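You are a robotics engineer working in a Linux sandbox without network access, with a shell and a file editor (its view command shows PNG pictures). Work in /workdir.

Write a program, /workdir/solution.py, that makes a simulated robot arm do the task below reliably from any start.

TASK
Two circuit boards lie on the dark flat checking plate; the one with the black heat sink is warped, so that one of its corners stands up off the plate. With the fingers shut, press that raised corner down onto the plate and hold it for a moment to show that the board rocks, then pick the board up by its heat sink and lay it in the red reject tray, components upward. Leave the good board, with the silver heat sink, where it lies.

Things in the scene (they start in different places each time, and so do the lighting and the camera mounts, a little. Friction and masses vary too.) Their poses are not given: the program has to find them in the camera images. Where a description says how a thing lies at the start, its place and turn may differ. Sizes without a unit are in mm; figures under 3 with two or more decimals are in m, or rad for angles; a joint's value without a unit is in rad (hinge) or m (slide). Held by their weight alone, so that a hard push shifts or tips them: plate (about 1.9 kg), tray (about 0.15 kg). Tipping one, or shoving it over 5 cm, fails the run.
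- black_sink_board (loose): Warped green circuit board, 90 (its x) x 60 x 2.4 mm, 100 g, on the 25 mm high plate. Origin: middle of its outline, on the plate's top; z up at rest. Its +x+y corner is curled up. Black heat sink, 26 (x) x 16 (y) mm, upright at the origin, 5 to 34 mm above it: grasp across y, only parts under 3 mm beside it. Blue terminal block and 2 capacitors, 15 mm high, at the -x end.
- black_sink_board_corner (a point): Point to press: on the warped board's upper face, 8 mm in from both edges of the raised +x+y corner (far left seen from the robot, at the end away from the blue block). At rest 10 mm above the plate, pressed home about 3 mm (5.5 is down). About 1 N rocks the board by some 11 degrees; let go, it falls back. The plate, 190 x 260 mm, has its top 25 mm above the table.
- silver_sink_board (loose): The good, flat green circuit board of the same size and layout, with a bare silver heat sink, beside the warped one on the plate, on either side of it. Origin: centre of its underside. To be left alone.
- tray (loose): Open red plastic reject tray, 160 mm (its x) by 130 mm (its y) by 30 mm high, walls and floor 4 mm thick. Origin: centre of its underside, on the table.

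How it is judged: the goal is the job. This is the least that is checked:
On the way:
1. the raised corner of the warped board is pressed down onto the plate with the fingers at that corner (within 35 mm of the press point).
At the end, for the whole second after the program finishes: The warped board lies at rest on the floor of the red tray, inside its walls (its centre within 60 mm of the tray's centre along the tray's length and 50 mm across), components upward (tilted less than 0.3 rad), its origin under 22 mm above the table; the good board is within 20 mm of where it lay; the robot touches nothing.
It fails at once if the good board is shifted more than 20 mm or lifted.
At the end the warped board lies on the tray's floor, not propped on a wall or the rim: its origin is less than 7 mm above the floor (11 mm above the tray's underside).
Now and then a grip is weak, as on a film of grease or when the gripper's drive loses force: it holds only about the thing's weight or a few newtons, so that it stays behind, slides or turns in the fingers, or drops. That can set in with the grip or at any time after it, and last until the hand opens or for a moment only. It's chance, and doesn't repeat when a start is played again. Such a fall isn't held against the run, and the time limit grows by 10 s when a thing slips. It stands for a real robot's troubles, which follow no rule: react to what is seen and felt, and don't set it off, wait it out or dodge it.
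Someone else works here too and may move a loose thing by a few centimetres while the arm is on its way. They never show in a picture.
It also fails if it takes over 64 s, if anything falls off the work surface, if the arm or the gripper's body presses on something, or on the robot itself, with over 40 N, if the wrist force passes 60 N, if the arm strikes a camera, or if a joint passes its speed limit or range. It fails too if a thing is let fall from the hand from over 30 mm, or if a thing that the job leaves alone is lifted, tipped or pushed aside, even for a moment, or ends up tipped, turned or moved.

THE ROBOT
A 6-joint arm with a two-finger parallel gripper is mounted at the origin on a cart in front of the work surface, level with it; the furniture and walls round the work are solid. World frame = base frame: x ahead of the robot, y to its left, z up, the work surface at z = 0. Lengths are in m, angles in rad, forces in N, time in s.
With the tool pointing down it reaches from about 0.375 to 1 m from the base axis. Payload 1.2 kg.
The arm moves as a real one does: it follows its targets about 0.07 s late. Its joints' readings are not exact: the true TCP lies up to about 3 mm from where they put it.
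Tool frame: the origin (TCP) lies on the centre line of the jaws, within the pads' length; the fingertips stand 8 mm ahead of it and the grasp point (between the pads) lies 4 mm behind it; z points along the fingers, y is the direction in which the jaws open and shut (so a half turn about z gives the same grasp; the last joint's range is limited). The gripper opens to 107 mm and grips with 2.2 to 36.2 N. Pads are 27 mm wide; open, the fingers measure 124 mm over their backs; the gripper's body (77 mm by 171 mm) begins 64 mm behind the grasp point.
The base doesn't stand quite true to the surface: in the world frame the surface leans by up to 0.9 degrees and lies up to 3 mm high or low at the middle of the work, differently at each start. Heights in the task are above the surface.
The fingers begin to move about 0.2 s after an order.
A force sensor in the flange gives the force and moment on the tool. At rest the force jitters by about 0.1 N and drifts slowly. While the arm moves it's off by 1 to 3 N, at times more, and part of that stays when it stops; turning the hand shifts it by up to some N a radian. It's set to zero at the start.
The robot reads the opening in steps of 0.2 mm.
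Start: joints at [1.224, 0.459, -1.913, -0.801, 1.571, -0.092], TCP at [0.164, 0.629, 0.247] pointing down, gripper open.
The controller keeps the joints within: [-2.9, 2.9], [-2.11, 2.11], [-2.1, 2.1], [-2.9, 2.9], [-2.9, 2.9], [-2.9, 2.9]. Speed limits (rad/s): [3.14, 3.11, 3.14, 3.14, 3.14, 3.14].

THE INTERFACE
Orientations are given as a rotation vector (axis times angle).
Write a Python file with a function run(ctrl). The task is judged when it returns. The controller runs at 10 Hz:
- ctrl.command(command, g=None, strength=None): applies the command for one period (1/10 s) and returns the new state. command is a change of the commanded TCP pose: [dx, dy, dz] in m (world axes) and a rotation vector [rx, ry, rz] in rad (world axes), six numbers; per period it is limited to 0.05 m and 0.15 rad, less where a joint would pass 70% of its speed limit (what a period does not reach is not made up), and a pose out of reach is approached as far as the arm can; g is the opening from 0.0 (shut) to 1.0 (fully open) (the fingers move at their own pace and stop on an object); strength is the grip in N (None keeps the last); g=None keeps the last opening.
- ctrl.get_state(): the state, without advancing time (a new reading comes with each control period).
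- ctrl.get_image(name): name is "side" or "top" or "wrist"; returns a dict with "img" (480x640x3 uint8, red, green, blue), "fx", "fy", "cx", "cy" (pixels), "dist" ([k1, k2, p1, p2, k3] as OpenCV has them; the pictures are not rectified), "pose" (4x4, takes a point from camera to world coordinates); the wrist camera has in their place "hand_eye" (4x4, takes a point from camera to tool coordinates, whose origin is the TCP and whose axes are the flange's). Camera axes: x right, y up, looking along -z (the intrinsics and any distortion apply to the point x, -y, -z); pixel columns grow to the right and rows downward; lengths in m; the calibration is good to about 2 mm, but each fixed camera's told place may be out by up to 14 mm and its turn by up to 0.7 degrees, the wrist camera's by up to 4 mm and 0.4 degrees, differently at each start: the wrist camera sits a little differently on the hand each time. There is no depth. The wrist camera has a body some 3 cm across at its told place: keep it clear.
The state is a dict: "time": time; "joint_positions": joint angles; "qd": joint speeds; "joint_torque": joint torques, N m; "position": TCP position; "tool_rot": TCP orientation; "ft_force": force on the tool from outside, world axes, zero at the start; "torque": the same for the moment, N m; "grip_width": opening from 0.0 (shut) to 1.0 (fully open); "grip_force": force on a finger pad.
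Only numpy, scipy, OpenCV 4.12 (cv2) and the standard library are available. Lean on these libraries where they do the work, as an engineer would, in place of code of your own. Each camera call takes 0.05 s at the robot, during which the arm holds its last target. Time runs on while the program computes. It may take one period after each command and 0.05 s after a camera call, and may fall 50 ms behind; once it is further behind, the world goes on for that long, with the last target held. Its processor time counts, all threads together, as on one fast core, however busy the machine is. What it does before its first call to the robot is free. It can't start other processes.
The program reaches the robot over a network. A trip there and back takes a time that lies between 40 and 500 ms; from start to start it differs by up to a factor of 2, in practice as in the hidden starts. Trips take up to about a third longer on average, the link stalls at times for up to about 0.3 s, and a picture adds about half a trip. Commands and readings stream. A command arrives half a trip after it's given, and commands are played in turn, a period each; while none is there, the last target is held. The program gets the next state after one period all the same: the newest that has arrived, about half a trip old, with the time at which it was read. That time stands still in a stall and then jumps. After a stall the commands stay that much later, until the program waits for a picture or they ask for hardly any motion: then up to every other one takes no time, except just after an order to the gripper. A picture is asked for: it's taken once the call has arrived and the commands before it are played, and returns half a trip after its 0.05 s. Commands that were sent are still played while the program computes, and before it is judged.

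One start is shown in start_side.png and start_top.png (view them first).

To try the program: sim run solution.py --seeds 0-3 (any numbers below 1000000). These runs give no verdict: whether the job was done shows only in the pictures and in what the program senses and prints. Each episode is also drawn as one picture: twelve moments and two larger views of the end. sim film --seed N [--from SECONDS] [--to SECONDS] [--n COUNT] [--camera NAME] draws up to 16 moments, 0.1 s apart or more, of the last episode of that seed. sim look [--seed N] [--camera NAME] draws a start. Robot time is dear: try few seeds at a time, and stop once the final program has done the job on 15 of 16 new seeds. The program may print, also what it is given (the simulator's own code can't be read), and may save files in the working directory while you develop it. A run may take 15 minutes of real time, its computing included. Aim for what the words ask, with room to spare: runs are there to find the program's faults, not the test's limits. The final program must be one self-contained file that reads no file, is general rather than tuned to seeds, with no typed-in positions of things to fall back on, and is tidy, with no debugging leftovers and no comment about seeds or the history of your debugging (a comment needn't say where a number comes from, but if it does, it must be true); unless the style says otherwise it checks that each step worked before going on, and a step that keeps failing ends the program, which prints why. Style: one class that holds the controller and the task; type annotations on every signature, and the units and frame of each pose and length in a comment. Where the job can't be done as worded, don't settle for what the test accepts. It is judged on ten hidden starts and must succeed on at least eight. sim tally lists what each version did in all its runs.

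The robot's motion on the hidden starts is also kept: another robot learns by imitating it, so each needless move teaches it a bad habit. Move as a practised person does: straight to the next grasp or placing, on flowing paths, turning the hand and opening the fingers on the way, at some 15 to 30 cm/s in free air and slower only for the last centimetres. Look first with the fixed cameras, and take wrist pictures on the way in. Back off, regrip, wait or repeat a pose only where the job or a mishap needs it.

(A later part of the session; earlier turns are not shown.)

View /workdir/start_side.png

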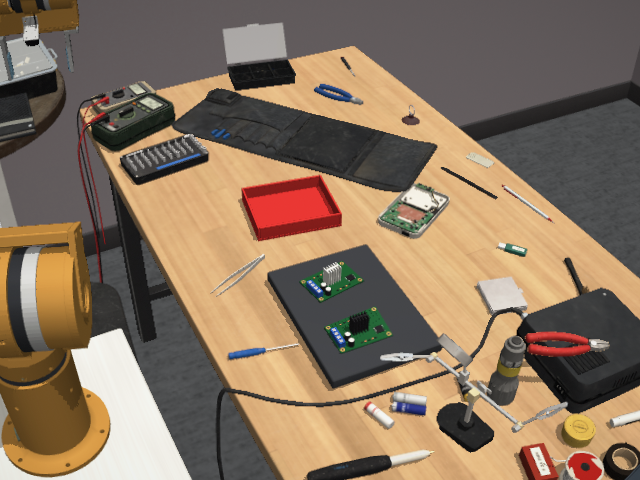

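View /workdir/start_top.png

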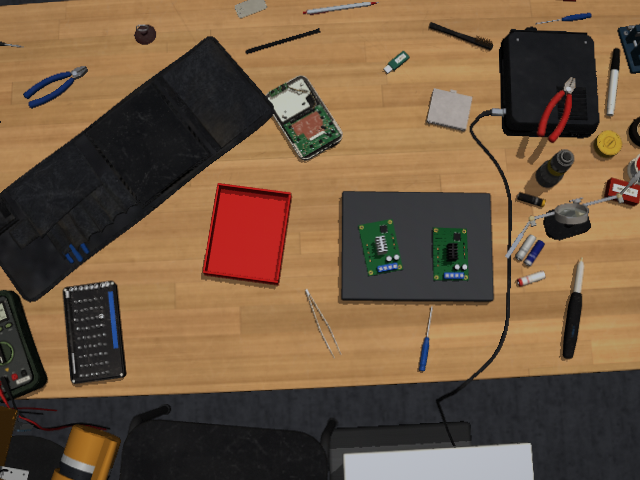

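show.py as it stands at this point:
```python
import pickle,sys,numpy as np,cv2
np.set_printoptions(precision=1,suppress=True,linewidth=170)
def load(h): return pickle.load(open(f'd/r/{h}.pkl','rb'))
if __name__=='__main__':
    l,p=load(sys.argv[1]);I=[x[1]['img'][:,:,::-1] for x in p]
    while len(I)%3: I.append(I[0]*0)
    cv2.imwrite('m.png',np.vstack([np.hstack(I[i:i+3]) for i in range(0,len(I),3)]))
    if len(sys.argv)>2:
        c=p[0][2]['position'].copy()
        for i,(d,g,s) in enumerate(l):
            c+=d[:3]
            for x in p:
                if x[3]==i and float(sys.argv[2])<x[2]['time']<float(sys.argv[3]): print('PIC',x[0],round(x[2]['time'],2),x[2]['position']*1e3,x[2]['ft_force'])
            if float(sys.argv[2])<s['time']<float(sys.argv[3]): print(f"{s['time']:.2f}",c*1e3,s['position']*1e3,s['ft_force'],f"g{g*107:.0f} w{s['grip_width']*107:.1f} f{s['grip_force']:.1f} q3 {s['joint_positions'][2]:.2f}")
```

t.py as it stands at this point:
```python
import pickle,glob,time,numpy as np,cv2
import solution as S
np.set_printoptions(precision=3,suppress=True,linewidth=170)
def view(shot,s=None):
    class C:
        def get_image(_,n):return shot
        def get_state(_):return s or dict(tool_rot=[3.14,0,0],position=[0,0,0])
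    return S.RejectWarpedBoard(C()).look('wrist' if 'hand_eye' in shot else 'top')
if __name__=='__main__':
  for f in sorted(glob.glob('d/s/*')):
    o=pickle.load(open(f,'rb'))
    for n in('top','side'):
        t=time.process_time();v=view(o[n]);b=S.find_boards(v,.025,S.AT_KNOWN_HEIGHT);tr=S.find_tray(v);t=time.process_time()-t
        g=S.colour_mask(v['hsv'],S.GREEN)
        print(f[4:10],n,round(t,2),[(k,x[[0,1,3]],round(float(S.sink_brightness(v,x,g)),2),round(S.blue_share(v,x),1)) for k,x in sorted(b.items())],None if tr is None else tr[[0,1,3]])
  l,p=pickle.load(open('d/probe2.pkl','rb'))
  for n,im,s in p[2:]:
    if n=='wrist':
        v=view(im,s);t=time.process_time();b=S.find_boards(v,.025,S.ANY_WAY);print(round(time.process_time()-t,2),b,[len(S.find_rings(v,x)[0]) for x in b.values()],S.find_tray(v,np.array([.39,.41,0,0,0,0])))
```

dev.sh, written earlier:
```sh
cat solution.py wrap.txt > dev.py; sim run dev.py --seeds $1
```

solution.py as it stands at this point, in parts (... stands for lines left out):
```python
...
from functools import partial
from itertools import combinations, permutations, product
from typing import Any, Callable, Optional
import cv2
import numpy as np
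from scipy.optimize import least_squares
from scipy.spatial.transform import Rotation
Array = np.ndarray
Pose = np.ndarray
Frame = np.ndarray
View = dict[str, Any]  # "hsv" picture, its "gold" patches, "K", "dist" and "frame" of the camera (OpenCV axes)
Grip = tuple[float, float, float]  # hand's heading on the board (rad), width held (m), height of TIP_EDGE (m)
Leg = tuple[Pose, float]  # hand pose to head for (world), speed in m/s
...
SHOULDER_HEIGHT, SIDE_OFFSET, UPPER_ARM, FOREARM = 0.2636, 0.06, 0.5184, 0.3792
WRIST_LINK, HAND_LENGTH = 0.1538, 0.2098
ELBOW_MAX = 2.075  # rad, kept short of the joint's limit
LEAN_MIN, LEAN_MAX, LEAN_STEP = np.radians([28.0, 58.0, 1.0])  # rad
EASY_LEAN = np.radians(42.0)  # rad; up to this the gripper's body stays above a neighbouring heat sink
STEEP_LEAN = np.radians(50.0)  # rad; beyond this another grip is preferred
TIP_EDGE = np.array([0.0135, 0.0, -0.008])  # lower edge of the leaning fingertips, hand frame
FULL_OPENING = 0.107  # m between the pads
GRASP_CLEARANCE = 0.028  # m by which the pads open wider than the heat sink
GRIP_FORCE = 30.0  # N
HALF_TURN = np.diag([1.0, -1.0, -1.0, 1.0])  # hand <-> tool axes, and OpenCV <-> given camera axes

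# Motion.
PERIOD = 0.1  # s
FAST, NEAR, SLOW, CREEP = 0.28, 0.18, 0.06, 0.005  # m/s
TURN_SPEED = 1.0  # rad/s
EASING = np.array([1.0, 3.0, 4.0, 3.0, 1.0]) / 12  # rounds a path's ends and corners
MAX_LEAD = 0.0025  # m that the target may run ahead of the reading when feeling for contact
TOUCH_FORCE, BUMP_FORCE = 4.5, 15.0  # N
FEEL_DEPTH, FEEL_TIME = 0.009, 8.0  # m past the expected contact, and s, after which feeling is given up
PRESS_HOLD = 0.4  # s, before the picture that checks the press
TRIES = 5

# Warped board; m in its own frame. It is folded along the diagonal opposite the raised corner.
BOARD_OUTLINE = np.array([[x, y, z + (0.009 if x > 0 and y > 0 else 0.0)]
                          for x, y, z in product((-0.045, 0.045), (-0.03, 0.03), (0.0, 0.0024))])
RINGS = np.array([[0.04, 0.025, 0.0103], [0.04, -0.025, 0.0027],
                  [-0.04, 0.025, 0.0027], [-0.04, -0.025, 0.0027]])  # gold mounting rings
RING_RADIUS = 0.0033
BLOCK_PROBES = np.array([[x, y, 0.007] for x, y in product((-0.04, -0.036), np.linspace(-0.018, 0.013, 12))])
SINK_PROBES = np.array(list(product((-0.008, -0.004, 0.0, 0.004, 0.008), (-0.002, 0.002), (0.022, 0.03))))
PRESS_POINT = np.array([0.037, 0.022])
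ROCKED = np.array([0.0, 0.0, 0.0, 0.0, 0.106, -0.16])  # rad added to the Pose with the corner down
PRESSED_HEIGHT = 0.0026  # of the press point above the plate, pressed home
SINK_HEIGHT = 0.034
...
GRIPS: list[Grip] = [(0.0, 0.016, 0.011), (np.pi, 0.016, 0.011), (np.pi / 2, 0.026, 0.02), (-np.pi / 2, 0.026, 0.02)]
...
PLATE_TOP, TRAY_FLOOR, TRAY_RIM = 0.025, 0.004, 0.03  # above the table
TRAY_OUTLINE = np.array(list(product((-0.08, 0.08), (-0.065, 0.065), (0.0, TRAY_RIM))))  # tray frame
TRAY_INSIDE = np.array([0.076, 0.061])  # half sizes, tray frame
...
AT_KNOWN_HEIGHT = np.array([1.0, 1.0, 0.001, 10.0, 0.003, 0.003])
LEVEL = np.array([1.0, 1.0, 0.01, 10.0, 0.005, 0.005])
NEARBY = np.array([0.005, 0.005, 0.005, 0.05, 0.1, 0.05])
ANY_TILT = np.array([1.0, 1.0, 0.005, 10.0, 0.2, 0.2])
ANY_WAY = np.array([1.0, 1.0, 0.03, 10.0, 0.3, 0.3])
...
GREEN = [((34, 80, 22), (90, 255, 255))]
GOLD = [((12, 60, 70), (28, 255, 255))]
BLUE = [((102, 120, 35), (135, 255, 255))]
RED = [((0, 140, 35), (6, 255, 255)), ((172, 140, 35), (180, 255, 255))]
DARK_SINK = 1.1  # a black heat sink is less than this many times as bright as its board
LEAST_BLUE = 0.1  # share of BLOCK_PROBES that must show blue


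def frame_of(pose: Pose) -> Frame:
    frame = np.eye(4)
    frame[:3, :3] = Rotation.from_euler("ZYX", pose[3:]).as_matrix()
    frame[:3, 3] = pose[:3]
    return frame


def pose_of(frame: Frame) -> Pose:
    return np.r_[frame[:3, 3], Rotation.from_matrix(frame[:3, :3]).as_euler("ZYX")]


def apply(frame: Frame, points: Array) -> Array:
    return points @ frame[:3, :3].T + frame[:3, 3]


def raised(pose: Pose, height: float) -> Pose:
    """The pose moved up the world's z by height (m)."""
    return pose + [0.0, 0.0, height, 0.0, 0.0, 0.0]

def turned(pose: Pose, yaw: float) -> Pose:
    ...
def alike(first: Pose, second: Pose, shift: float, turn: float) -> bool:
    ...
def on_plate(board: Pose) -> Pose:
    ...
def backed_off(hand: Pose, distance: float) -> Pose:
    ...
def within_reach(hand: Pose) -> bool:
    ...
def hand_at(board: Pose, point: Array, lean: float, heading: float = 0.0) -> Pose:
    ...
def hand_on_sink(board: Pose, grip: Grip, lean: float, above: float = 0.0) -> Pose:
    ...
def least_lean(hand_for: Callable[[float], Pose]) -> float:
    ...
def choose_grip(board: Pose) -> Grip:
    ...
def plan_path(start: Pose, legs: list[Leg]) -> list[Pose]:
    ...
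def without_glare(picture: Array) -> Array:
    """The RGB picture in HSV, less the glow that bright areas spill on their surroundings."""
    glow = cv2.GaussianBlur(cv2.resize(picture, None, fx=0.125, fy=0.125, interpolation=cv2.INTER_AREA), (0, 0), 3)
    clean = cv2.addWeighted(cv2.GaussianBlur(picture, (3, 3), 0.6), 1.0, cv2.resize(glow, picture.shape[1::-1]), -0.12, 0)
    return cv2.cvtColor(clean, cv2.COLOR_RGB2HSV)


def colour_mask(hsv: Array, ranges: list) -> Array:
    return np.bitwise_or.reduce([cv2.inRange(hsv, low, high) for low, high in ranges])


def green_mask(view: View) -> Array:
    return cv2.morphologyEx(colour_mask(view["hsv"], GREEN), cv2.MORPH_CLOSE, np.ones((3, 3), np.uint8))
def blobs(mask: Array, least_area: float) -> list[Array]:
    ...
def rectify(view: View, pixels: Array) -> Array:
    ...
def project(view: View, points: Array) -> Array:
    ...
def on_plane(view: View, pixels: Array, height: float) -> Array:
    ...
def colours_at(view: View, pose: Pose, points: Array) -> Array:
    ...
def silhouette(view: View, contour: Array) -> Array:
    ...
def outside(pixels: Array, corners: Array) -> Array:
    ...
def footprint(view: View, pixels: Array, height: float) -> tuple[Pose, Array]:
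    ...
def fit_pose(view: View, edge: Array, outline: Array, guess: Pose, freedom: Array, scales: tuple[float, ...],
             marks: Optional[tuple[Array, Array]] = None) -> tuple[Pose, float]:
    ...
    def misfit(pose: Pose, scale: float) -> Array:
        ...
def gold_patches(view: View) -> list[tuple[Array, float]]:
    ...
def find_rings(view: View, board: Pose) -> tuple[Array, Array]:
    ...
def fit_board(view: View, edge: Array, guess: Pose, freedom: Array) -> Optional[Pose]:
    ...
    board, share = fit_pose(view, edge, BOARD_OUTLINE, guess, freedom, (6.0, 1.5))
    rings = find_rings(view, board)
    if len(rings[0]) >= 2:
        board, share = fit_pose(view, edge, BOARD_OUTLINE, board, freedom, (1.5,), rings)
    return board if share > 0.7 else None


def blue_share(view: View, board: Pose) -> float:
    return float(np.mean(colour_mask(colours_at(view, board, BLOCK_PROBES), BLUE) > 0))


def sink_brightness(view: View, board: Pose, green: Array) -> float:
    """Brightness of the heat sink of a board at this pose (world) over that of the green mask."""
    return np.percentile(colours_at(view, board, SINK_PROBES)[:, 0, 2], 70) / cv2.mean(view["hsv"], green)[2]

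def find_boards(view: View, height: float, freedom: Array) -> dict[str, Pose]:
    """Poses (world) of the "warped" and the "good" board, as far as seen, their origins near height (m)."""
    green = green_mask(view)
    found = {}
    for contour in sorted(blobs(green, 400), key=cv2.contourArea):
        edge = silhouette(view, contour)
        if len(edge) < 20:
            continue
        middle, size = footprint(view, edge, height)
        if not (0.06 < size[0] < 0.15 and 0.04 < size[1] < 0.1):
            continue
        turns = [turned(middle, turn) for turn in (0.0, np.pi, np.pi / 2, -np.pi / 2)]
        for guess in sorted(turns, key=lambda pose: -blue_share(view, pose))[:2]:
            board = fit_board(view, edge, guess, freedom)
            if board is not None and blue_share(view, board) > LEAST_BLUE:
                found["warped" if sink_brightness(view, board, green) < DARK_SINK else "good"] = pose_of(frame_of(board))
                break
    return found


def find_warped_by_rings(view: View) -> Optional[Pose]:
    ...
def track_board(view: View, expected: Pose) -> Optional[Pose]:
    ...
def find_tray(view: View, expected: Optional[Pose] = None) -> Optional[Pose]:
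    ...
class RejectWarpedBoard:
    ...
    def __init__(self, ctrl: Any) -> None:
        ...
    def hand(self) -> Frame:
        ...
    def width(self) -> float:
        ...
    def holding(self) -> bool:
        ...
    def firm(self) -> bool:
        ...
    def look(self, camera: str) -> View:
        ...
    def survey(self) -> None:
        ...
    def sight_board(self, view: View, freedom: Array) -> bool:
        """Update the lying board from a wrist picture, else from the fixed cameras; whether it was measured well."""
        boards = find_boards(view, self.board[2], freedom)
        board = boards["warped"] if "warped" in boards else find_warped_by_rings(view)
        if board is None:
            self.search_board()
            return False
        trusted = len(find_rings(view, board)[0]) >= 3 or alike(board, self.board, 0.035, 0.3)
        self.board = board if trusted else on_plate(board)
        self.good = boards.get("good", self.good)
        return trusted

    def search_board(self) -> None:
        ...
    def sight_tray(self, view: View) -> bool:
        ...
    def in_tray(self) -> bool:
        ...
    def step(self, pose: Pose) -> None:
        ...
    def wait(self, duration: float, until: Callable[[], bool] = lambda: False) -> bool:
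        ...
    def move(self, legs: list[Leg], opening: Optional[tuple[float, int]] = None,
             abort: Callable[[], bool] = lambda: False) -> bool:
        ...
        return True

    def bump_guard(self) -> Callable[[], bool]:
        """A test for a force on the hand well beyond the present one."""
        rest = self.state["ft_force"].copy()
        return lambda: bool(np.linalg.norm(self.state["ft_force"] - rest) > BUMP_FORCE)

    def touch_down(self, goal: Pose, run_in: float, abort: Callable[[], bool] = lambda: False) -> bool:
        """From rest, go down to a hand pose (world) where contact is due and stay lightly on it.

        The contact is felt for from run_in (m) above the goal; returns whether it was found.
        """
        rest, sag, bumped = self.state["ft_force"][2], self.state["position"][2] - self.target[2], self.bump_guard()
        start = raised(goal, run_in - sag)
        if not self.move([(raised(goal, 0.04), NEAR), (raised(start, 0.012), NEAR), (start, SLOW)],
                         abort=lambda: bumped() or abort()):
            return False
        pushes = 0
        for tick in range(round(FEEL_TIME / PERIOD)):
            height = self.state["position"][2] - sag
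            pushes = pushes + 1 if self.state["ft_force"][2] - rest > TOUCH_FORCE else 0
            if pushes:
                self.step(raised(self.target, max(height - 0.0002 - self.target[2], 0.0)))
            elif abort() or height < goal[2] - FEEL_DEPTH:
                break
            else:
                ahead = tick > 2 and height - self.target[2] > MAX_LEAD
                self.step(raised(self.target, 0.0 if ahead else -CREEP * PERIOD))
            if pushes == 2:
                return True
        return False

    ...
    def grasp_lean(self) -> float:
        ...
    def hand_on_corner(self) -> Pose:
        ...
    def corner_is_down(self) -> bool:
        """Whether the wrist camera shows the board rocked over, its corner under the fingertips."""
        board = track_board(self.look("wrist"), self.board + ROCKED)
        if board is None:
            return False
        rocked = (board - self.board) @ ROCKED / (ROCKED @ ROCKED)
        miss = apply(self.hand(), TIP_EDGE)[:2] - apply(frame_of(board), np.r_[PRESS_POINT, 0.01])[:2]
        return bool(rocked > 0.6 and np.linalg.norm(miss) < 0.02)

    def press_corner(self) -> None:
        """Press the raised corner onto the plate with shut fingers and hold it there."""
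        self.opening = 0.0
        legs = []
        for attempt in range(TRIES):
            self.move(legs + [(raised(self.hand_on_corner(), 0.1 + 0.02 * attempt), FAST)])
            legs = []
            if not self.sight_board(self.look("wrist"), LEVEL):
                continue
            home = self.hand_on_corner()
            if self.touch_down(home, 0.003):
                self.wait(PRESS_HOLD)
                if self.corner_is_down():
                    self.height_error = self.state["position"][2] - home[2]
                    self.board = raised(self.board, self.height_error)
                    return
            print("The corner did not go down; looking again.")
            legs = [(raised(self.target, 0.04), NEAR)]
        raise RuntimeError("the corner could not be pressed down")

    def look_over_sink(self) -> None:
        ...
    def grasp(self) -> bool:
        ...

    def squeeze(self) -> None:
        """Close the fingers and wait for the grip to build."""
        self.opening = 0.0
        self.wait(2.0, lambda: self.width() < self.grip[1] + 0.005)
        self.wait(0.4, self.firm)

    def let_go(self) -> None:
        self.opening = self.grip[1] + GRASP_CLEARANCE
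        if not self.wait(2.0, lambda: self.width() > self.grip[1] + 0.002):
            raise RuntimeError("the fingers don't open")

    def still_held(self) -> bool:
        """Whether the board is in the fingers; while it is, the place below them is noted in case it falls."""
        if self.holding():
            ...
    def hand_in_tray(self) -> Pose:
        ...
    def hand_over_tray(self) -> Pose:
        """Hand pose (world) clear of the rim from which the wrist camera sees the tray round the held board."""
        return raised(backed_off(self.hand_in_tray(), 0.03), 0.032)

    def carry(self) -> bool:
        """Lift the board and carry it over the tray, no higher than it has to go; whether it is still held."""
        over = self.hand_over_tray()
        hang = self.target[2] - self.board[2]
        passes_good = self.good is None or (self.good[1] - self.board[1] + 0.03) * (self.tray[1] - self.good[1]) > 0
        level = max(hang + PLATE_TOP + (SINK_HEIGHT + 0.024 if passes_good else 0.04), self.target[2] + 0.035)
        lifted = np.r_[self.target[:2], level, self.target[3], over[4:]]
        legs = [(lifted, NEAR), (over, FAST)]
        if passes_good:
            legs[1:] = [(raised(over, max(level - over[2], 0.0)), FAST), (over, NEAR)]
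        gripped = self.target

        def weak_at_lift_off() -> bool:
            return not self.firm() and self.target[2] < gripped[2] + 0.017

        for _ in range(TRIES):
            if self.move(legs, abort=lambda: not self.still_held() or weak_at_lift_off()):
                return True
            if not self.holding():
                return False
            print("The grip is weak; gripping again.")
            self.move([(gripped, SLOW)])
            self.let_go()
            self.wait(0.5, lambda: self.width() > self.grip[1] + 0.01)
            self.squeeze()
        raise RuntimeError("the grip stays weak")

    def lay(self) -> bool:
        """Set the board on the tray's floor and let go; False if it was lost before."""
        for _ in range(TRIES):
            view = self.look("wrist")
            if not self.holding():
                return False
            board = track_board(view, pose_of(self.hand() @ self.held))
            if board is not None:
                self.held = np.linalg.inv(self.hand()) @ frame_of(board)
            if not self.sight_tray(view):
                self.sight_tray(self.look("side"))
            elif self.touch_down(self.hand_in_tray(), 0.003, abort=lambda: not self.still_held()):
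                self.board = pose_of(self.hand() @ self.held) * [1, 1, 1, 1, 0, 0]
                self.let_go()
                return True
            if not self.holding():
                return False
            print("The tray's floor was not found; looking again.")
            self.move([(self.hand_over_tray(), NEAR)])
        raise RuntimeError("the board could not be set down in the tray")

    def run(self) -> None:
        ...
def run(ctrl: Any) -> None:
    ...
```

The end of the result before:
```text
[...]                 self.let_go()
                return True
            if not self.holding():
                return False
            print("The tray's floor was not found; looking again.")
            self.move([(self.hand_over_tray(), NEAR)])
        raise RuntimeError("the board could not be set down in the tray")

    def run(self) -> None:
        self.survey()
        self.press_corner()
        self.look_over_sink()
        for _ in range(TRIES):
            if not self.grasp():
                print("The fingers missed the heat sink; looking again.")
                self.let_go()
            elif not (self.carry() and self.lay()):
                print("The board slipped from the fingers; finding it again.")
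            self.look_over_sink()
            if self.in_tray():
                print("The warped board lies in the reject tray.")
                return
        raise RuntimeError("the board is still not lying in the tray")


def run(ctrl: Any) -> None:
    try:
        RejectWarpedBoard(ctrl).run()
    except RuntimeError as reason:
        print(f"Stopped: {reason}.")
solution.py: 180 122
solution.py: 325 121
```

```bash
cd /workdir; python - <<'E'
s=open('solution.py').read()
def rep(a,b):
    global s
    assert a in s,a
    s=s.replace(a,b)
rep("GRIP_FORCE = 30.0","GRIP_FORCE = 20.0")
rep("FEEL_DEPTH, FEEL_TIME = 0.009,","RUN_IN = 0.003  # m above the expected contact at which feeling for it begins\nFEEL_DEPTH, FEEL_TIME = 0.011,")
rep("goal: Pose, run_in: float, abort","goal: Pose, abort")
rep('''where contact is due and stay lightly on it.

        The contact is felt for from run_in (m) above the goal; returns whether it was found.
        """''','''where contact is due and stay lightly on it; whether it was felt."""''')
rep("From rest, go down to a hand pose (world) where contact is due and stay lightly on it; whether it was felt.","From rest, go down to the contact due at a hand pose (world) and stay lightly on it; whether it was felt.")
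rep("run_in - sag","RUN_IN - sag");rep("(home, 0.003)","(home)");rep("hand_in_tray(), 0.003, ","hand_in_tray(), ")
rep("It is folded along","It is modelled as folded along")
rep("def frame_of(pose: Pose) -> Frame:\n",'def frame_of(pose: Pose) -> Frame:\n    """The matrix of a pose (m, rad), in the frame that the pose is given in."""\n')
rep("def pose_of(frame: Frame) -> Pose:\n",'def pose_of(frame: Frame) -> Pose:\n    """The inverse of frame_of."""\n')
rep("def apply(frame: Frame, points: Array) -> Array:\n",'def apply(frame: Frame, points: Array) -> Array:\n    """Points (m) taken from a thing\'s own frame to the frame it stands in."""\n')
rep("def blue_share(view: View, board: Pose) -> float:\n",'def blue_share(view: View, board: Pose) -> float:\n    """How much blue shows where a board at this pose (world) has its terminal block."""\n')
rep('''    clean = cv2.addWeighted(cv2.GaussianBlur(picture, (3, 3), 0.6), 1.0, cv2.resize(glow, picture.shape[1::-1]), -0.12, 0)
''','''    glow = cv2.resize(glow, picture.shape[1::-1])
    clean = cv2.addWeighted(cv2.GaussianBlur(picture, (3, 3), 0.6), 1.0, glow, -0.12, 0)
''')
rep("ranges: list)","ranges: list[tuple[tuple[int, ...], tuple[int, ...]]])")
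rep('''        hang = self.target[2] - self.board[2]
''','''        hang = self.target[2] - self.board[2]  # m from the board's origin up to the TCP
''')
rep("self.target[2] + 0.035)\n","self.target[2] + 0.035)\n")
rep('''        rest, sag, bumped = self.state["ft_force"][2], self.state["position"][2] - self.target[2], self.bump_guard()
''','''        rest, bumped = self.state["ft_force"][2], self.bump_guard()
        sag = self.state["position"][2] - self.target[2]  # m by which the reading settles above the target
''')
rep('''        if board is None:
            return False
        rocked''','''        if board is None:
            return False
        rocked''')
rep("apply(frame_of(board), np.r_[PRESS_POINT, 0.01])[:2]\n","apply(frame_of(board), np.r_[PRESS_POINT, 0.01])[:2]  # m, world\n")
rep('''    def let_go(self) -> None:
''','''    def let_go(self) -> None:
        """Open the fingers and wait until they have left the heat sink."""
''')
rep('''        if not (0.06 < size[0] < 0.15''','''        if not (0.06 < size[0] < 0.15''')
open('solution.py','w').write(s)
E
awk 'length>120{print FNR": "$0}' solution.py; sed -n 290,385p solution.py
```

```text
331:                 found["warped" if sink_brightness(view, board, green) < DARK_SINK else "good"] = pose_of(frame_of(board))
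        for pixel, area in view["gold"]:
            if 0.65 < area / due < 1.35 and np.linalg.norm(pixel - centre) < np.sqrt(due):
                points.append(ring)
                pixels.append(pixel)
    return np.reshape(points, (-1, 3)), np.reshape(pixels, (-1, 2))


def fit_board(view: View, edge: Array, guess: Pose, freedom: Array) -> Optional[Pose]:
    """Board pose (world) from its green edge pixels and its rings, or None if they don't make a board."""
    board, share = fit_pose(view, edge, BOARD_OUTLINE, guess, freedom, (6.0, 1.5))
    rings = find_rings(view, board)
    if len(rings[0]) >= 2:
        board, share = fit_pose(view, edge, BOARD_OUTLINE, board, freedom, (1.5,), rings)
    return board if share > 0.7 else None


def blue_share(view: View, board: Pose) -> float:
    """How much blue shows where a board at this pose (world) has its terminal block."""
    return float(np.mean(colour_mask(colours_at(view, board, BLOCK_PROBES), BLUE) > 0))


def sink_brightness(view: View, board: Pose, green: Array) -> float:
    """Brightness of the heat sink of a board at this pose (world) over that of the green mask."""
    return np.percentile(colours_at(view, board, SINK_PROBES)[:, 0, 2], 70) / cv2.mean(view["hsv"], green)[2]


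def find_boards(view: View, height: float, freedom: Array) -> dict[str, Pose]:
    """Poses (world) of the "warped" and the "good" board, as far as seen, their origins near height (m)."""
    green = green_mask(view)
    found = {}
    for contour in sorted(blobs(green, 400), key=cv2.contourArea):
        edge = silhouette(view, contour)
        if len(edge) < 20:
            continue
        middle, size = footprint(view, edge, height)
        if not (0.06 < size[0] < 0.15 and 0.04 < size[1] < 0.1):
            continue
        turns = [turned(middle, turn) for turn in (0.0, np.pi, np.pi / 2, -np.pi / 2)]
        for guess in sorted(turns, key=lambda pose: -blue_share(view, pose))[:2]:
            board = fit_board(view, edge, guess, freedom)
            if board is not None and blue_share(view, board) > LEAST_BLUE:
                found["warped" if sink_brightness(view, board, green) < DARK_SINK else "good"] = pose_of(frame_of(board))
                break
    return found


def find_warped_by_rings(view: View) -> Optional[Pose]:
    """Pose (world) of the warped board from three of its rings, for when it is tilted or touches the good one."""
    green = green_mask(view)
    contours = [rectify(view, c) for c in blobs(green, 400)]
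    if not contours:
        return None
    edge = np.vstack(contours)[::3]
    pixels = [pixel for pixel, area in sorted(view["gold"], key=lambda patch: -patch[1]) if area < 700][:7]
    best, best_edge = None, edge[:0]
    for seen, rings in product(permutations(pixels, 3), combinations(RINGS, 3)):
        for turn, shift in zip(*cv2.solveP3P(np.array(rings), np.array(seen), view["K"], None, cv2.SOLVEPNP_P3P)[1:]):
            frame = view["frame"] @ np.vstack([np.c_[cv2.Rodrigues(turn)[0], shift], [0.0, 0.0, 0.0, 1.0]])
            if not (frame[2, 2] > 0.6 and -0.015 < frame[2, 3] < 0.07):
                continue
            board = pose_of(frame)
            if len(find_rings(view, board)[0]) >= 3 and blue_share(view, board) > LEAST_BLUE \
                    and sink_brightness(view, board, green) < DARK_SINK:
                on_outline = edge[np.abs(outside(edge, project(view, apply(frame, BOARD_OUTLINE)))) < 3.0]
                if len(on_outline) > len(best_edge):
                    best, best_edge = board, on_outline
    return fit_board(view, best_edge, best, ANY_WAY) if len(best_edge) > 40 else None


def track_board(view: View, expected: Pose) -> Optional[Pose]:
    """Pose (world) of a board partly hidden by the fingers, near where it is expected (world)."""
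    corners = project(view, apply(frame_of(expected), BOARD_OUTLINE))
    parts = [c for c in blobs(green_mask(view), 150) if np.median(outside(rectify(view, c), corners)) < 15]
    return fit_board(view, silhouette(view, np.vstack(parts)), expected, NEARBY) if parts else None


def find_tray(view: View, expected: Optional[Pose] = None) -> Optional[Pose]:
    """Pose (world) of the tray: the largest red patch, or the red patches round where it is expected (world)."""
    parts = blobs(colour_mask(view["hsv"], RED), 300)
    if expected is None:
        parts = sorted(parts, key=cv2.contourArea)[-1:]
    else:
        parts = [c for c in parts
                 if np.linalg.norm(on_plane(view, rectify(view, c), TRAY_RIM).mean(axis=0) - expected[:2]) < 0.13]
    if not parts:
        return None
    edge = silhouette(view, np.vstack(parts))
    if expected is None:
        middle = raised(footprint(view, edge, TRAY_RIM / 2)[0], -TRAY_RIM / 2)
        guesses = [middle, turned(middle, -np.copysign(np.pi / 2, middle[3]))]
        fits = [fit_pose(view, edge, TRAY_OUTLINE, guess, AT_KNOWN_HEIGHT, (6.0, 1.5)) for guess in guesses]
    else:
        fits = [fit_pose(view, edge, TRAY_OUTLINE, expected, LEVEL, (30.0, 6.0, 1.5))]
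    tray, share = max(fits, key=lambda fit: fit[1])
    return tray if share > 0.6 else None
```

```bash
cd /workdir; python - <<'E'
s=open('solution.py').read()
s=s.replace('''                found["warped" if sink_brightness(view, board, green) < DARK_SINK else "good"] = pose_of(frame_of(board))
''','''                name = "warped" if sink_brightness(view, board, green) < DARK_SINK else "good"
                found[name] = pose_of(frame_of(board))
''')
open('solution.py','w').write(s)
E
sim run solution.py --seeds 100-115 | tee final.txt | grep -v -E 'printed|drawn' | sed 's/(forces smoothed.*limit)//'
```

```text
seed 100: ran (20.85 s, 0.24 s of it while the program computed)
  peaks : {'wrist_N': 13.91, 'joint_speed': 0.15}
    The board slipped from the fingers; finding it again.
    The warped board lies in the reject tray.
seed 101: ran (18.21 s, 0.12 s of it while the program computed)
  peaks : {'wrist_N': 15.66, 'joint_speed': 0.2}
    The warped board lies in the reject tray.
seed 102: ran (18.27 s, 0.23 s of it while the program computed)
  peaks : {'wrist_N': 19.27, 'joint_speed': 0.17}; upsets: ['tray was moved 26 mm at 1.6 s']
    The grip is weak; gripping again.
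    The warped board lies in the reject tray.
seed 103: ran (17.11 s, 0.21 s of it while the program computed)
  peaks : {'wrist_N': 19.25, 'joint_speed': 0.16}; upsets: ['tray was moved 18 mm at 1.7 s']
    The warped board lies in the reject tray.
seed 104: ran (17.78 s, 0.1 s of it while the program computed)
  peaks : {'wrist_N': 19.08, 'joint_speed': 0.19}
    The warped board lies in the reject tray.
seed 105: ran (16.57 s, 0.09 s of it while the program computed)
  peaks : {'wrist_N': 19.22, 'joint_speed': 0.19}; upsets: ['tray was moved 29 mm at 1.8 s']
    The warped board lies in the reject tray.
seed 106: ran (17.03 s, 0.11 s of it while the program computed)
  peaks : {'wrist_N': 14.06, 'joint_speed': 0.16}
    The warped board lies in the reject tray.
seed 107: ran (16.29 s, 0.12 s of it while the program computed)
  peaks : {'wrist_N': 13.24, 'joint_speed': 0.17}
    The warped board lies in the reject tray.
seed 108: ran (23.85 s, 0.78 s of it while the program computed)
  peaks : {'wrist_N': 17.84, 'joint_speed': 0.22}; upsets: ['tray was moved 27 mm at 1.4 s']
    The warped board lies in the reject tray.
seed 109: ran (17.62 s, 0.14 s of it while the program computed)
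  peaks : {'wrist_N': 23.46, 'joint_speed': 0.17}
    The warped board lies in the reject tray.
seed 110: ran (17.96 s, 0.07 s of it while the program computed)
  peaks : {'wrist_N': 13.81, 'joint_speed': 0.16}
    The warped board lies in the reject tray.
seed 111: ran (16.99 s, 0.07 s of it while the program computed)
  peaks : {'wrist_N': 16.62, 'joint_speed': 0.16}
    The warped board lies in the reject tray.
seed 112: ran (16.01 s, 0.07 s of it while the program computed)
  peaks : {'wrist_N': 18.23, 'joint_speed': 0.18}
    The warped board lies in the reject tray.
seed 113: ran (17.24 s, 0.18 s of it while the program computed)
  peaks : {'wrist_N': 13.78, 'joint_speed': 0.15}
    The warped board lies in the reject tray.
seed 114: ran (16.03 s, 0.12 s of it while the program computed)
  peaks : {'wrist_N': 19.71, 'joint_speed': 0.16}
    The warped board lies in the reject tray.
seed 115: ran (16.41 s, 0.06 s of it while the program computed)
  peaks : {'wrist_N': 19.5, 'joint_speed': 0.19}
    The warped board lies in the reject tray.
16 run
```

```bash
cd /workdir; python - <<'E'
import cv2,numpy as np,re
F=re.findall(r'picture: (\S+)',open('final.txt').read());T=[]
for f in F:
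    im=cv2.imread(f);a=cv2.resize(im[70:190,80:240],(240,180));b=cv2.resize(im[450+70:450+190,980:1140],(240,180))
    t=np.vstack([np.hstack([a,b]),np.hstack([cv2.resize(im[675:1050,80:580],(240,180)),cv2.resize(im[790:1060,720:1080],(240,180))])])
    cv2.putText(t,f[-7:-4],(5,18),0,.6,(0,255,255),2);T.append(t)
cv2.imwrite('m.png',np.vstack([np.hstack(T[i:i+4]) for i in range(0,16,4)]));print(F[8])
E
sim film --seed 108 --from 2.5 --to 23 --n 16 --camera wrist
```

View /workdir/m.png

```text
/workdir/pics/film_73_108.png
picture: /workdir/pics/part_1_108.png
```

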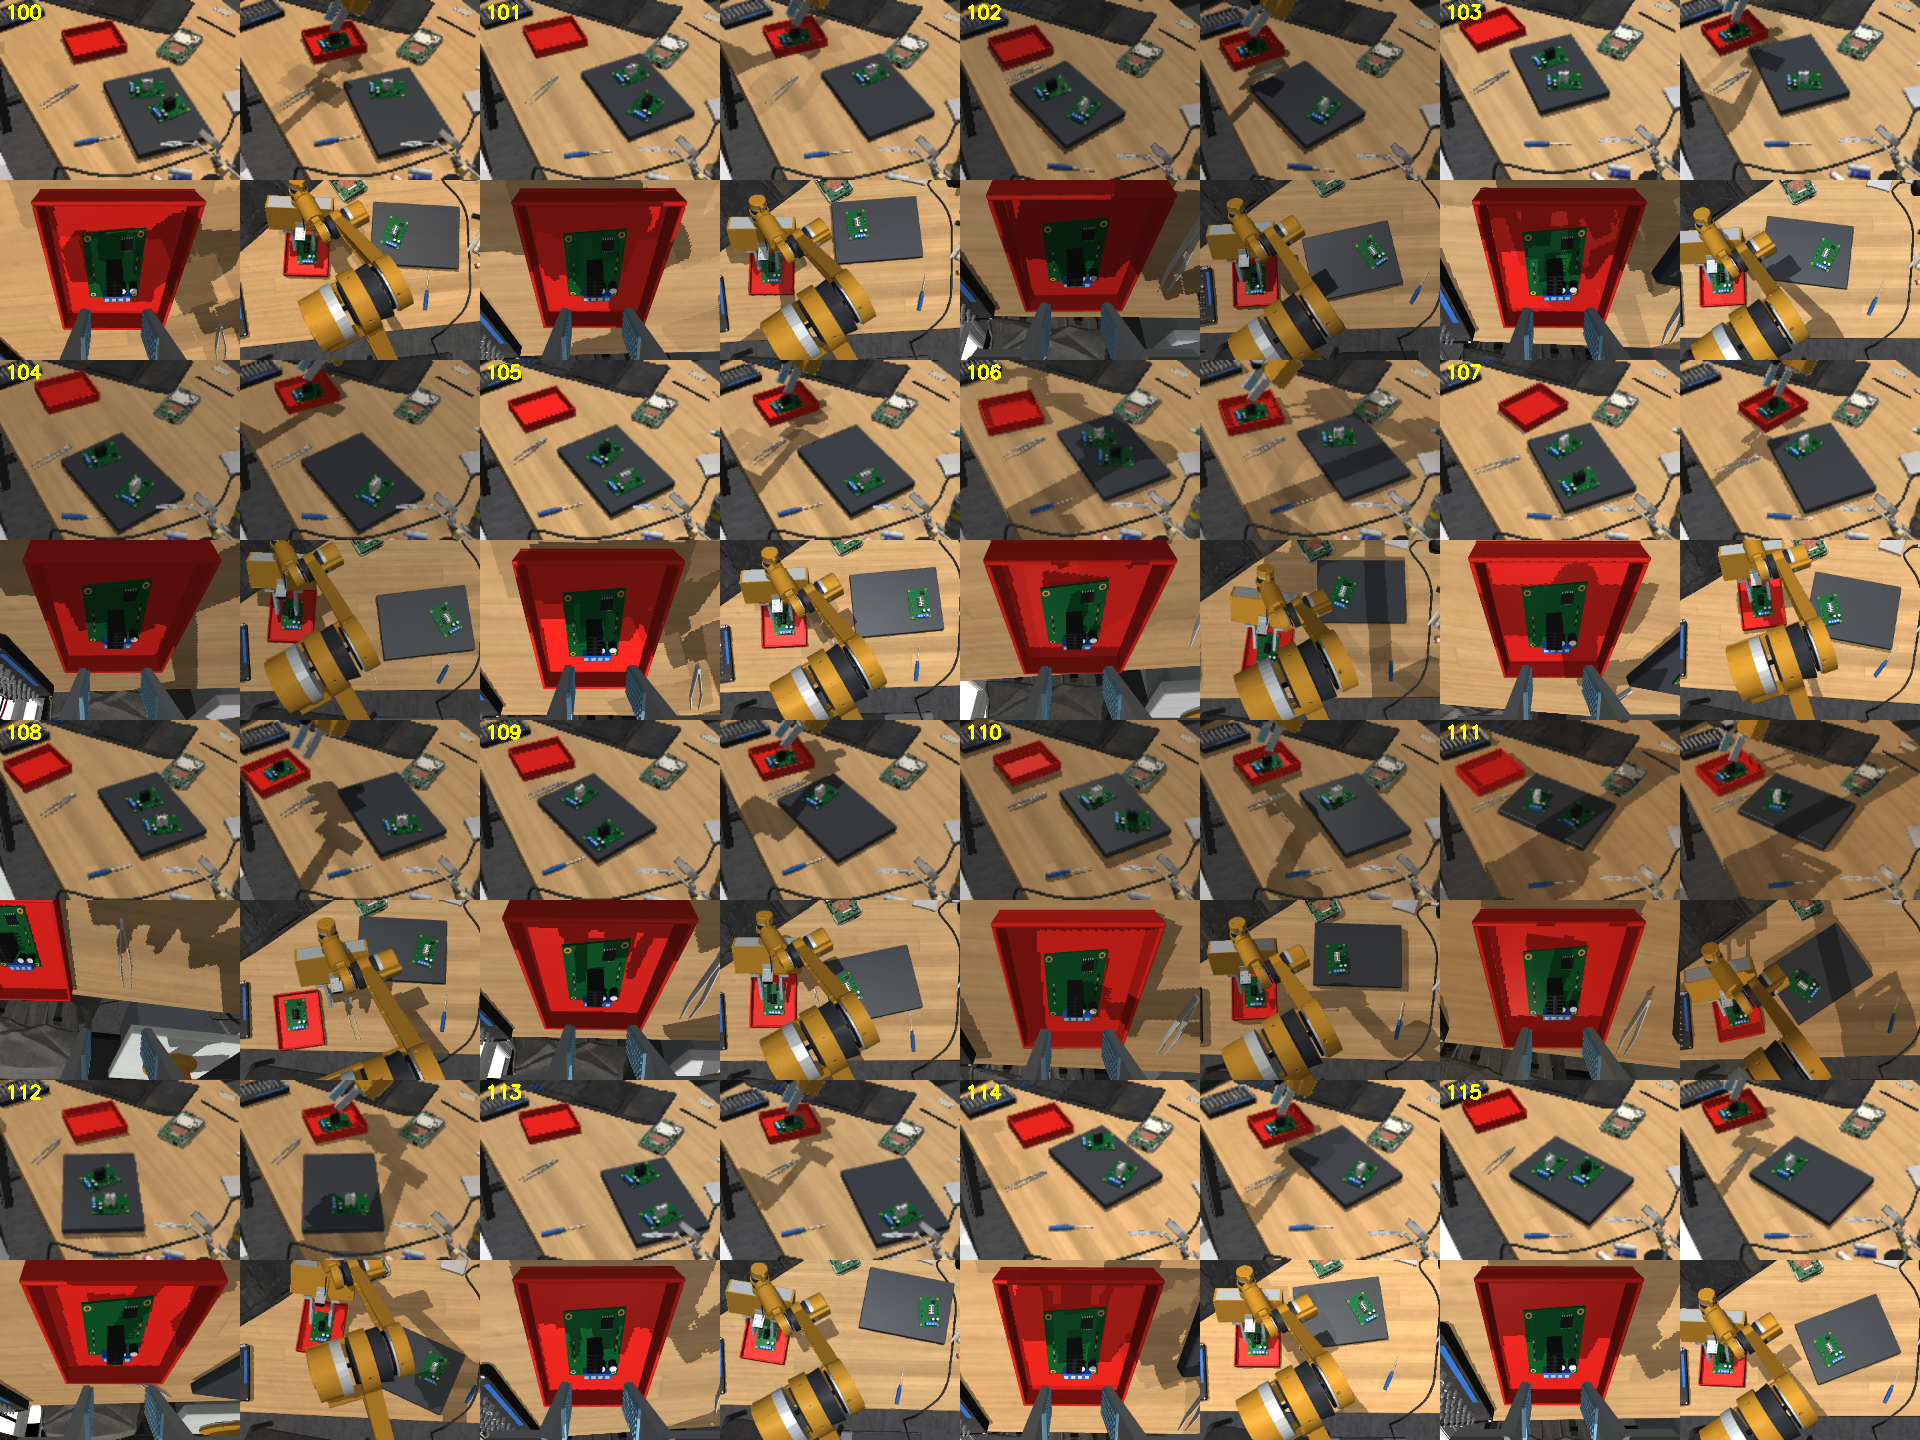

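```bash
cd /workdir; sh dev.sh 108 | tee o.txt; H=$(grep -o 'log .*' o.txt | cut -c5-); cat > t8.py <<'E'
import sys,numpy as np,cv2,solution as S
from show import load
from t import view
np.set_printoptions(precision=3,suppress=True)
l,p=load(sys.argv[1]);I=[]
for n,im,s,k in p[4:]:
    if n!='wrist':continue
    v=view(im,s);g=S.green_mask(v);o=im['img'][:,:,::-1].copy();I.append(np.hstack([o,cv2.cvtColor(g,8)]))
    print(S.find_boards(v,.004,S.ANY_WAY))
    for c in S.blobs(g,400):
        e=S.silhouette(v,c);m,sz=S.footprint(v,e,.004);b,sh=S.fit_pose(v,e,S.BOARD_OUTLINE,m,S.ANY_WAY,(6,1.5));print('  ',len(e),sz,b,sh,S.blue_share(v,b),S.sink_brightness(v,b,g))
    print(im['img'][130:280:15,285].tolist())
cv2.imwrite('m.png',np.vstack(I[:3]))
E
python t8.py $H
```

View /workdir/m.png

```text
seed 108: ran (25.55 s, 0.97 s of it while the program computed)
  peaks (forces smoothed over 0.04 s; joint_speed as a share of its limit): {'wrist_N': 22.46, 'joint_speed': 0.22}; upsets: ['tray was moved 27 mm at 1.5 s']
  printed:
    The warped board lies in the reject tray.
    log 1a0a91
seed 108 drawn, picture: /workdir/pics/film_74_108.png
1 run
{}
   111 [0.14  0.081] [ 0.428  0.399  0.096 -0.121  2.1   -0.471] 0.9279279279279279 0.0 1.8682205715018734
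[[182, 48, 45], [174, 48, 42], [178, 50, 42], [255, 82, 70], [255, 80, 71], [93, 77, 43], [90, 78, 43], [86, 81, 48], [79, 81, 46], [81, 120, 66]]
{}
   80 [0.09  0.061] [ 0.357  0.39   0.003  0.152 -0.009  0.004] 0.975 0.0 0.9883216341868812
[[71, 80, 46], [85, 78, 48], [92, 78, 44], [104, 132, 72], [110, 131, 73], [117, 133, 75], [124, 136, 78], [211, 122, 79], [255, 78, 66], [255, 85, 73]]
{}
   90 [0.087 0.064] [ 0.358  0.392  0.001  0.155 -0.017  0.002] 1.0 0.0 0.7164622788759253
[[71, 125, 69], [83, 125, 73], [81, 101, 66], [89, 119, 74], [128, 108, 108], [115, 113, 187], [255, 81, 80], [255, 85, 84], [255, 81, 77], [183, 53, 54]]
{}
   90 [0.081 0.066] [ 0.358  0.393 -0.001  0.145 -0.038  0.015] 0.9888888888888889 0.125 0.5396761337254294
[[250, 78, 69], [251, 78, 70], [251, 80, 69], [251, 79, 71], [251, 80, 75], [250, 75, 64], [250, 81, 71], [179, 57, 47], [232, 79, 72], [120, 104, 100]]
{}
   81 [0.077 0.067] [ 0.357  0.398 -0.009  0.096 -0.117  0.09 ] 1.0 0.041666666666666664 0.3767829012806907
[[216, 188, 144], [220, 192, 148], [223, 195, 153], [220, 194, 149], [218, 190, 144], [216, 188, 144], [221, 192, 148], [87, 75, 67], [90, 77, 72], [82, 77, 68]]
{'warped': array([ 0.36 ,  0.393,  0.001,  0.154, -0.015, -0.02 ])}
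   114 [0.089 0.065] [ 0.359  0.394 -0.     0.148 -0.026 -0.014] 0.9736842105263158 0.8333333333333334 0.3229080824996767
[[211, 183, 141], [208, 182, 139], [213, 186, 144], [208, 182, 134], [209, 182, 139], [202, 174, 129], [83, 77, 66], [83, 75, 68], [77, 74, 65], [78, 79, 71]]
```

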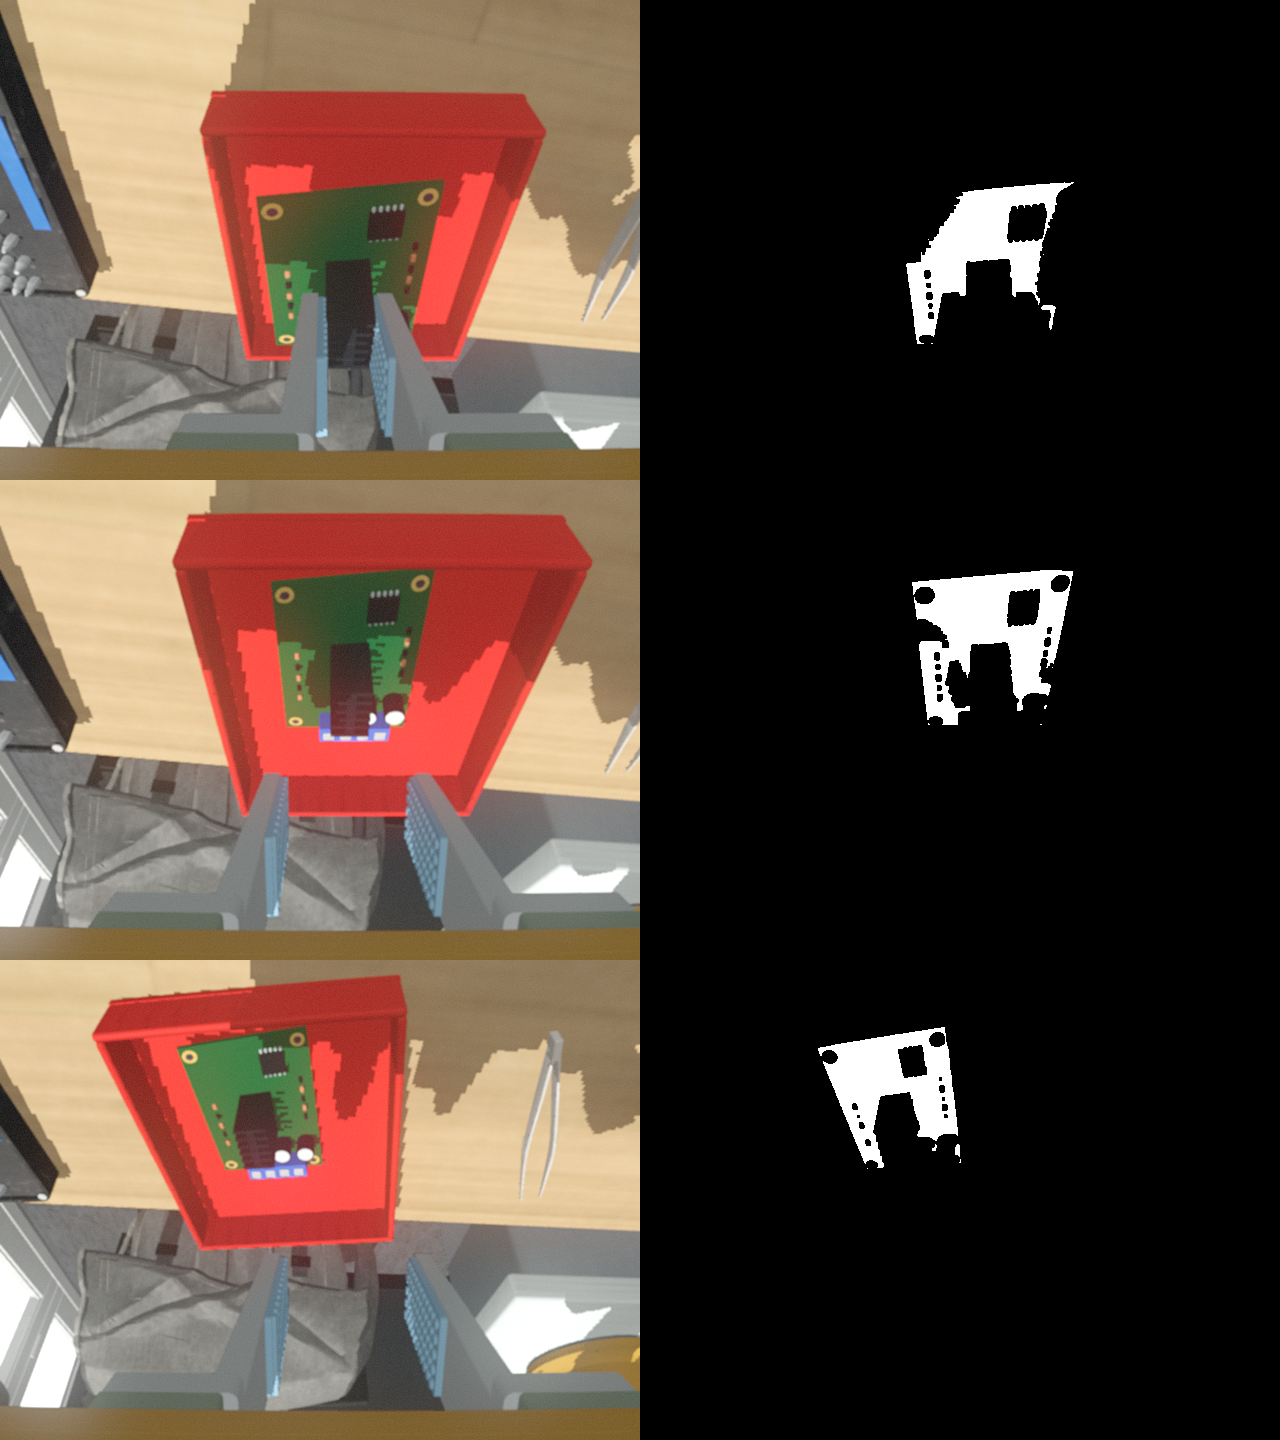

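```bash
cd /workdir; cat > t9.py <<'E'
import glob,numpy as np,cv2
from show import load
D=[]
for f in sorted(glob.glob('d/r/*')):
    l,p=load(f[4:10])
    for n,im,s,k in p[4:6]:
        if n!='wrist': continue
        a=cv2.blur(im['img'],(3,3)).astype('f4');R,G,B=a.transpose(2,0,1)
        m=(G/(B+1)>1.5)&(G<90)&(G>45)&(R<1.25*G);m[380:]=0;m=cv2.erode(m.astype('u1'),np.ones((5,5)))>0
        if m.sum()>1500 and (R[m].max()-R[m].min())>25: D.append((f[4:10],im['img'][...,0]/np.float32(255),R/255,m))
for gam in(1,2.2):
 for t in(0,.6,.7,.8,.9):
  for sg in(12,18,26,40):
    ks=[];e=[]
    for h,r,Rb,m in D:
        x=cv2.resize(cv2.GaussianBlur(cv2.resize(np.maximum(r**gam-t**gam,0),(160,120),interpolation=3),(0,0),sg/4),(640,480))[m];y=Rb[m]**gam
        c=np.polyfit(x,y,1) if x.std()>1e-5 else [0,y.mean()];ks.append(c[0]);e.append(np.std(np.maximum(np.polyval(c,x),0)**(1/gam)-Rb[m])*255)
    print(gam,t,sg,round(np.mean(e),2),np.round(ks,2) if np.mean(e)<2.6 else '')
print([d[0] for d in D])
E
python t9.py 2>&1 | sort -k4 -n | head -20
```

```text
['1a0a91', '1a0a91', '698fef', '698fef', '7bedb0', '7bedb0', '959fc7', '959fc7', 'ac2e9a', 'ac2e9a', 'c9b1ce', 'c9b1ce', 'cb23a1', 'cb23a1']
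2.2 0.6 40 4.97 
1 0.6 40 4.98 
2.2 0 40 5.36 
2.2 0.6 26 5.5 
1 0 40 5.54 
2.2 0.7 40 5.92 
1 0.6 26 5.94 
1 0.7 40 6.0 
2.2 0.8 40 6.06 
2.2 0.7 26 6.08 
2.2 0 26 6.14 
1 0.8 40 6.17 
1 0 26 6.24 
2.2 0.8 26 6.25 
1 0.7 26 6.46 
1 0.8 26 6.63 
1 0 18 6.71 
1 0 12 6.84 
2.2 0 18 7.08
```

```bash
cd /workdir; sed -i 's/for t in(0,.6,.7,.8,.9)/for t in(.3,.45,.55,.65)/; s/for sg in(12,18,26,40)/for sg in(30,40,55,75)/; s/np.round(ks,2) if np.mean(e)<2.6 else ..)/np.round(ks,2).tolist(),np.round(e).astype(int).tolist())/; s/(R<1.25\*G)/(R<1.25*G)\&(B>25)/; s/ks.append(c\[0\])/ks.append(float(c[0]))/' t9.py; python t9.py 2>&1 | sort -k4 -n | head -6
```

```text
['1a0a91', '1a0a91', '698fef', '698fef', '7bedb0', '7bedb0', '959fc7', '959fc7', 'ac2e9a', 'ac2e9a', 'c9b1ce', 'c9b1ce', 'cb23a1', 'cb23a1']
2.2 0.55 40 4.68 [0.53, 0.56, 0.45, 0.4, 0.08, 0.33, 0.19, 0.29, 0.29, 0.15, 0.17, 0.23, 0.44, 0.43] [4, 4, 4, 3, 5, 18, 8, 2, 3, 5, 3, 2, 4, 2]
2.2 0.45 40 4.71 [0.43, 0.43, 0.38, 0.36, 0.1, 0.25, 0.17, 0.25, 0.23, 0.14, 0.13, 0.19, 0.35, 0.37] [4, 6, 3, 3, 4, 18, 7, 2, 3, 5, 2, 2, 3, 2]
1 0.45 55 4.73 [1.62, 1.92, 1.84, 1.73, 0.66, 1.58, 0.96, 1.36, 1.2, 1.0, 0.81, 1.14, 1.49, 1.53] [6, 5, 2, 3, 5, 14, 6, 2, 4, 6, 3, 3, 4, 3]
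1 0.55 40 4.74 [1.71, 1.99, 2.02, 1.68, 0.71, 1.37, 0.96, 1.19, 1.4, 0.89, 0.97, 1.11, 1.83, 1.57] [4, 5, 4, 3, 5, 16, 7, 2, 4, 5, 2, 2, 4, 3]
1 0.45 40 4.98 [1.21, 1.2, 1.54, 1.39, 0.77, 0.89, 0.76, 0.87, 0.98, 0.7, 0.63, 0.84, 1.28, 1.21] [6, 8, 4, 3, 4, 16, 6, 2, 3, 5, 2, 2, 4, 3]
```

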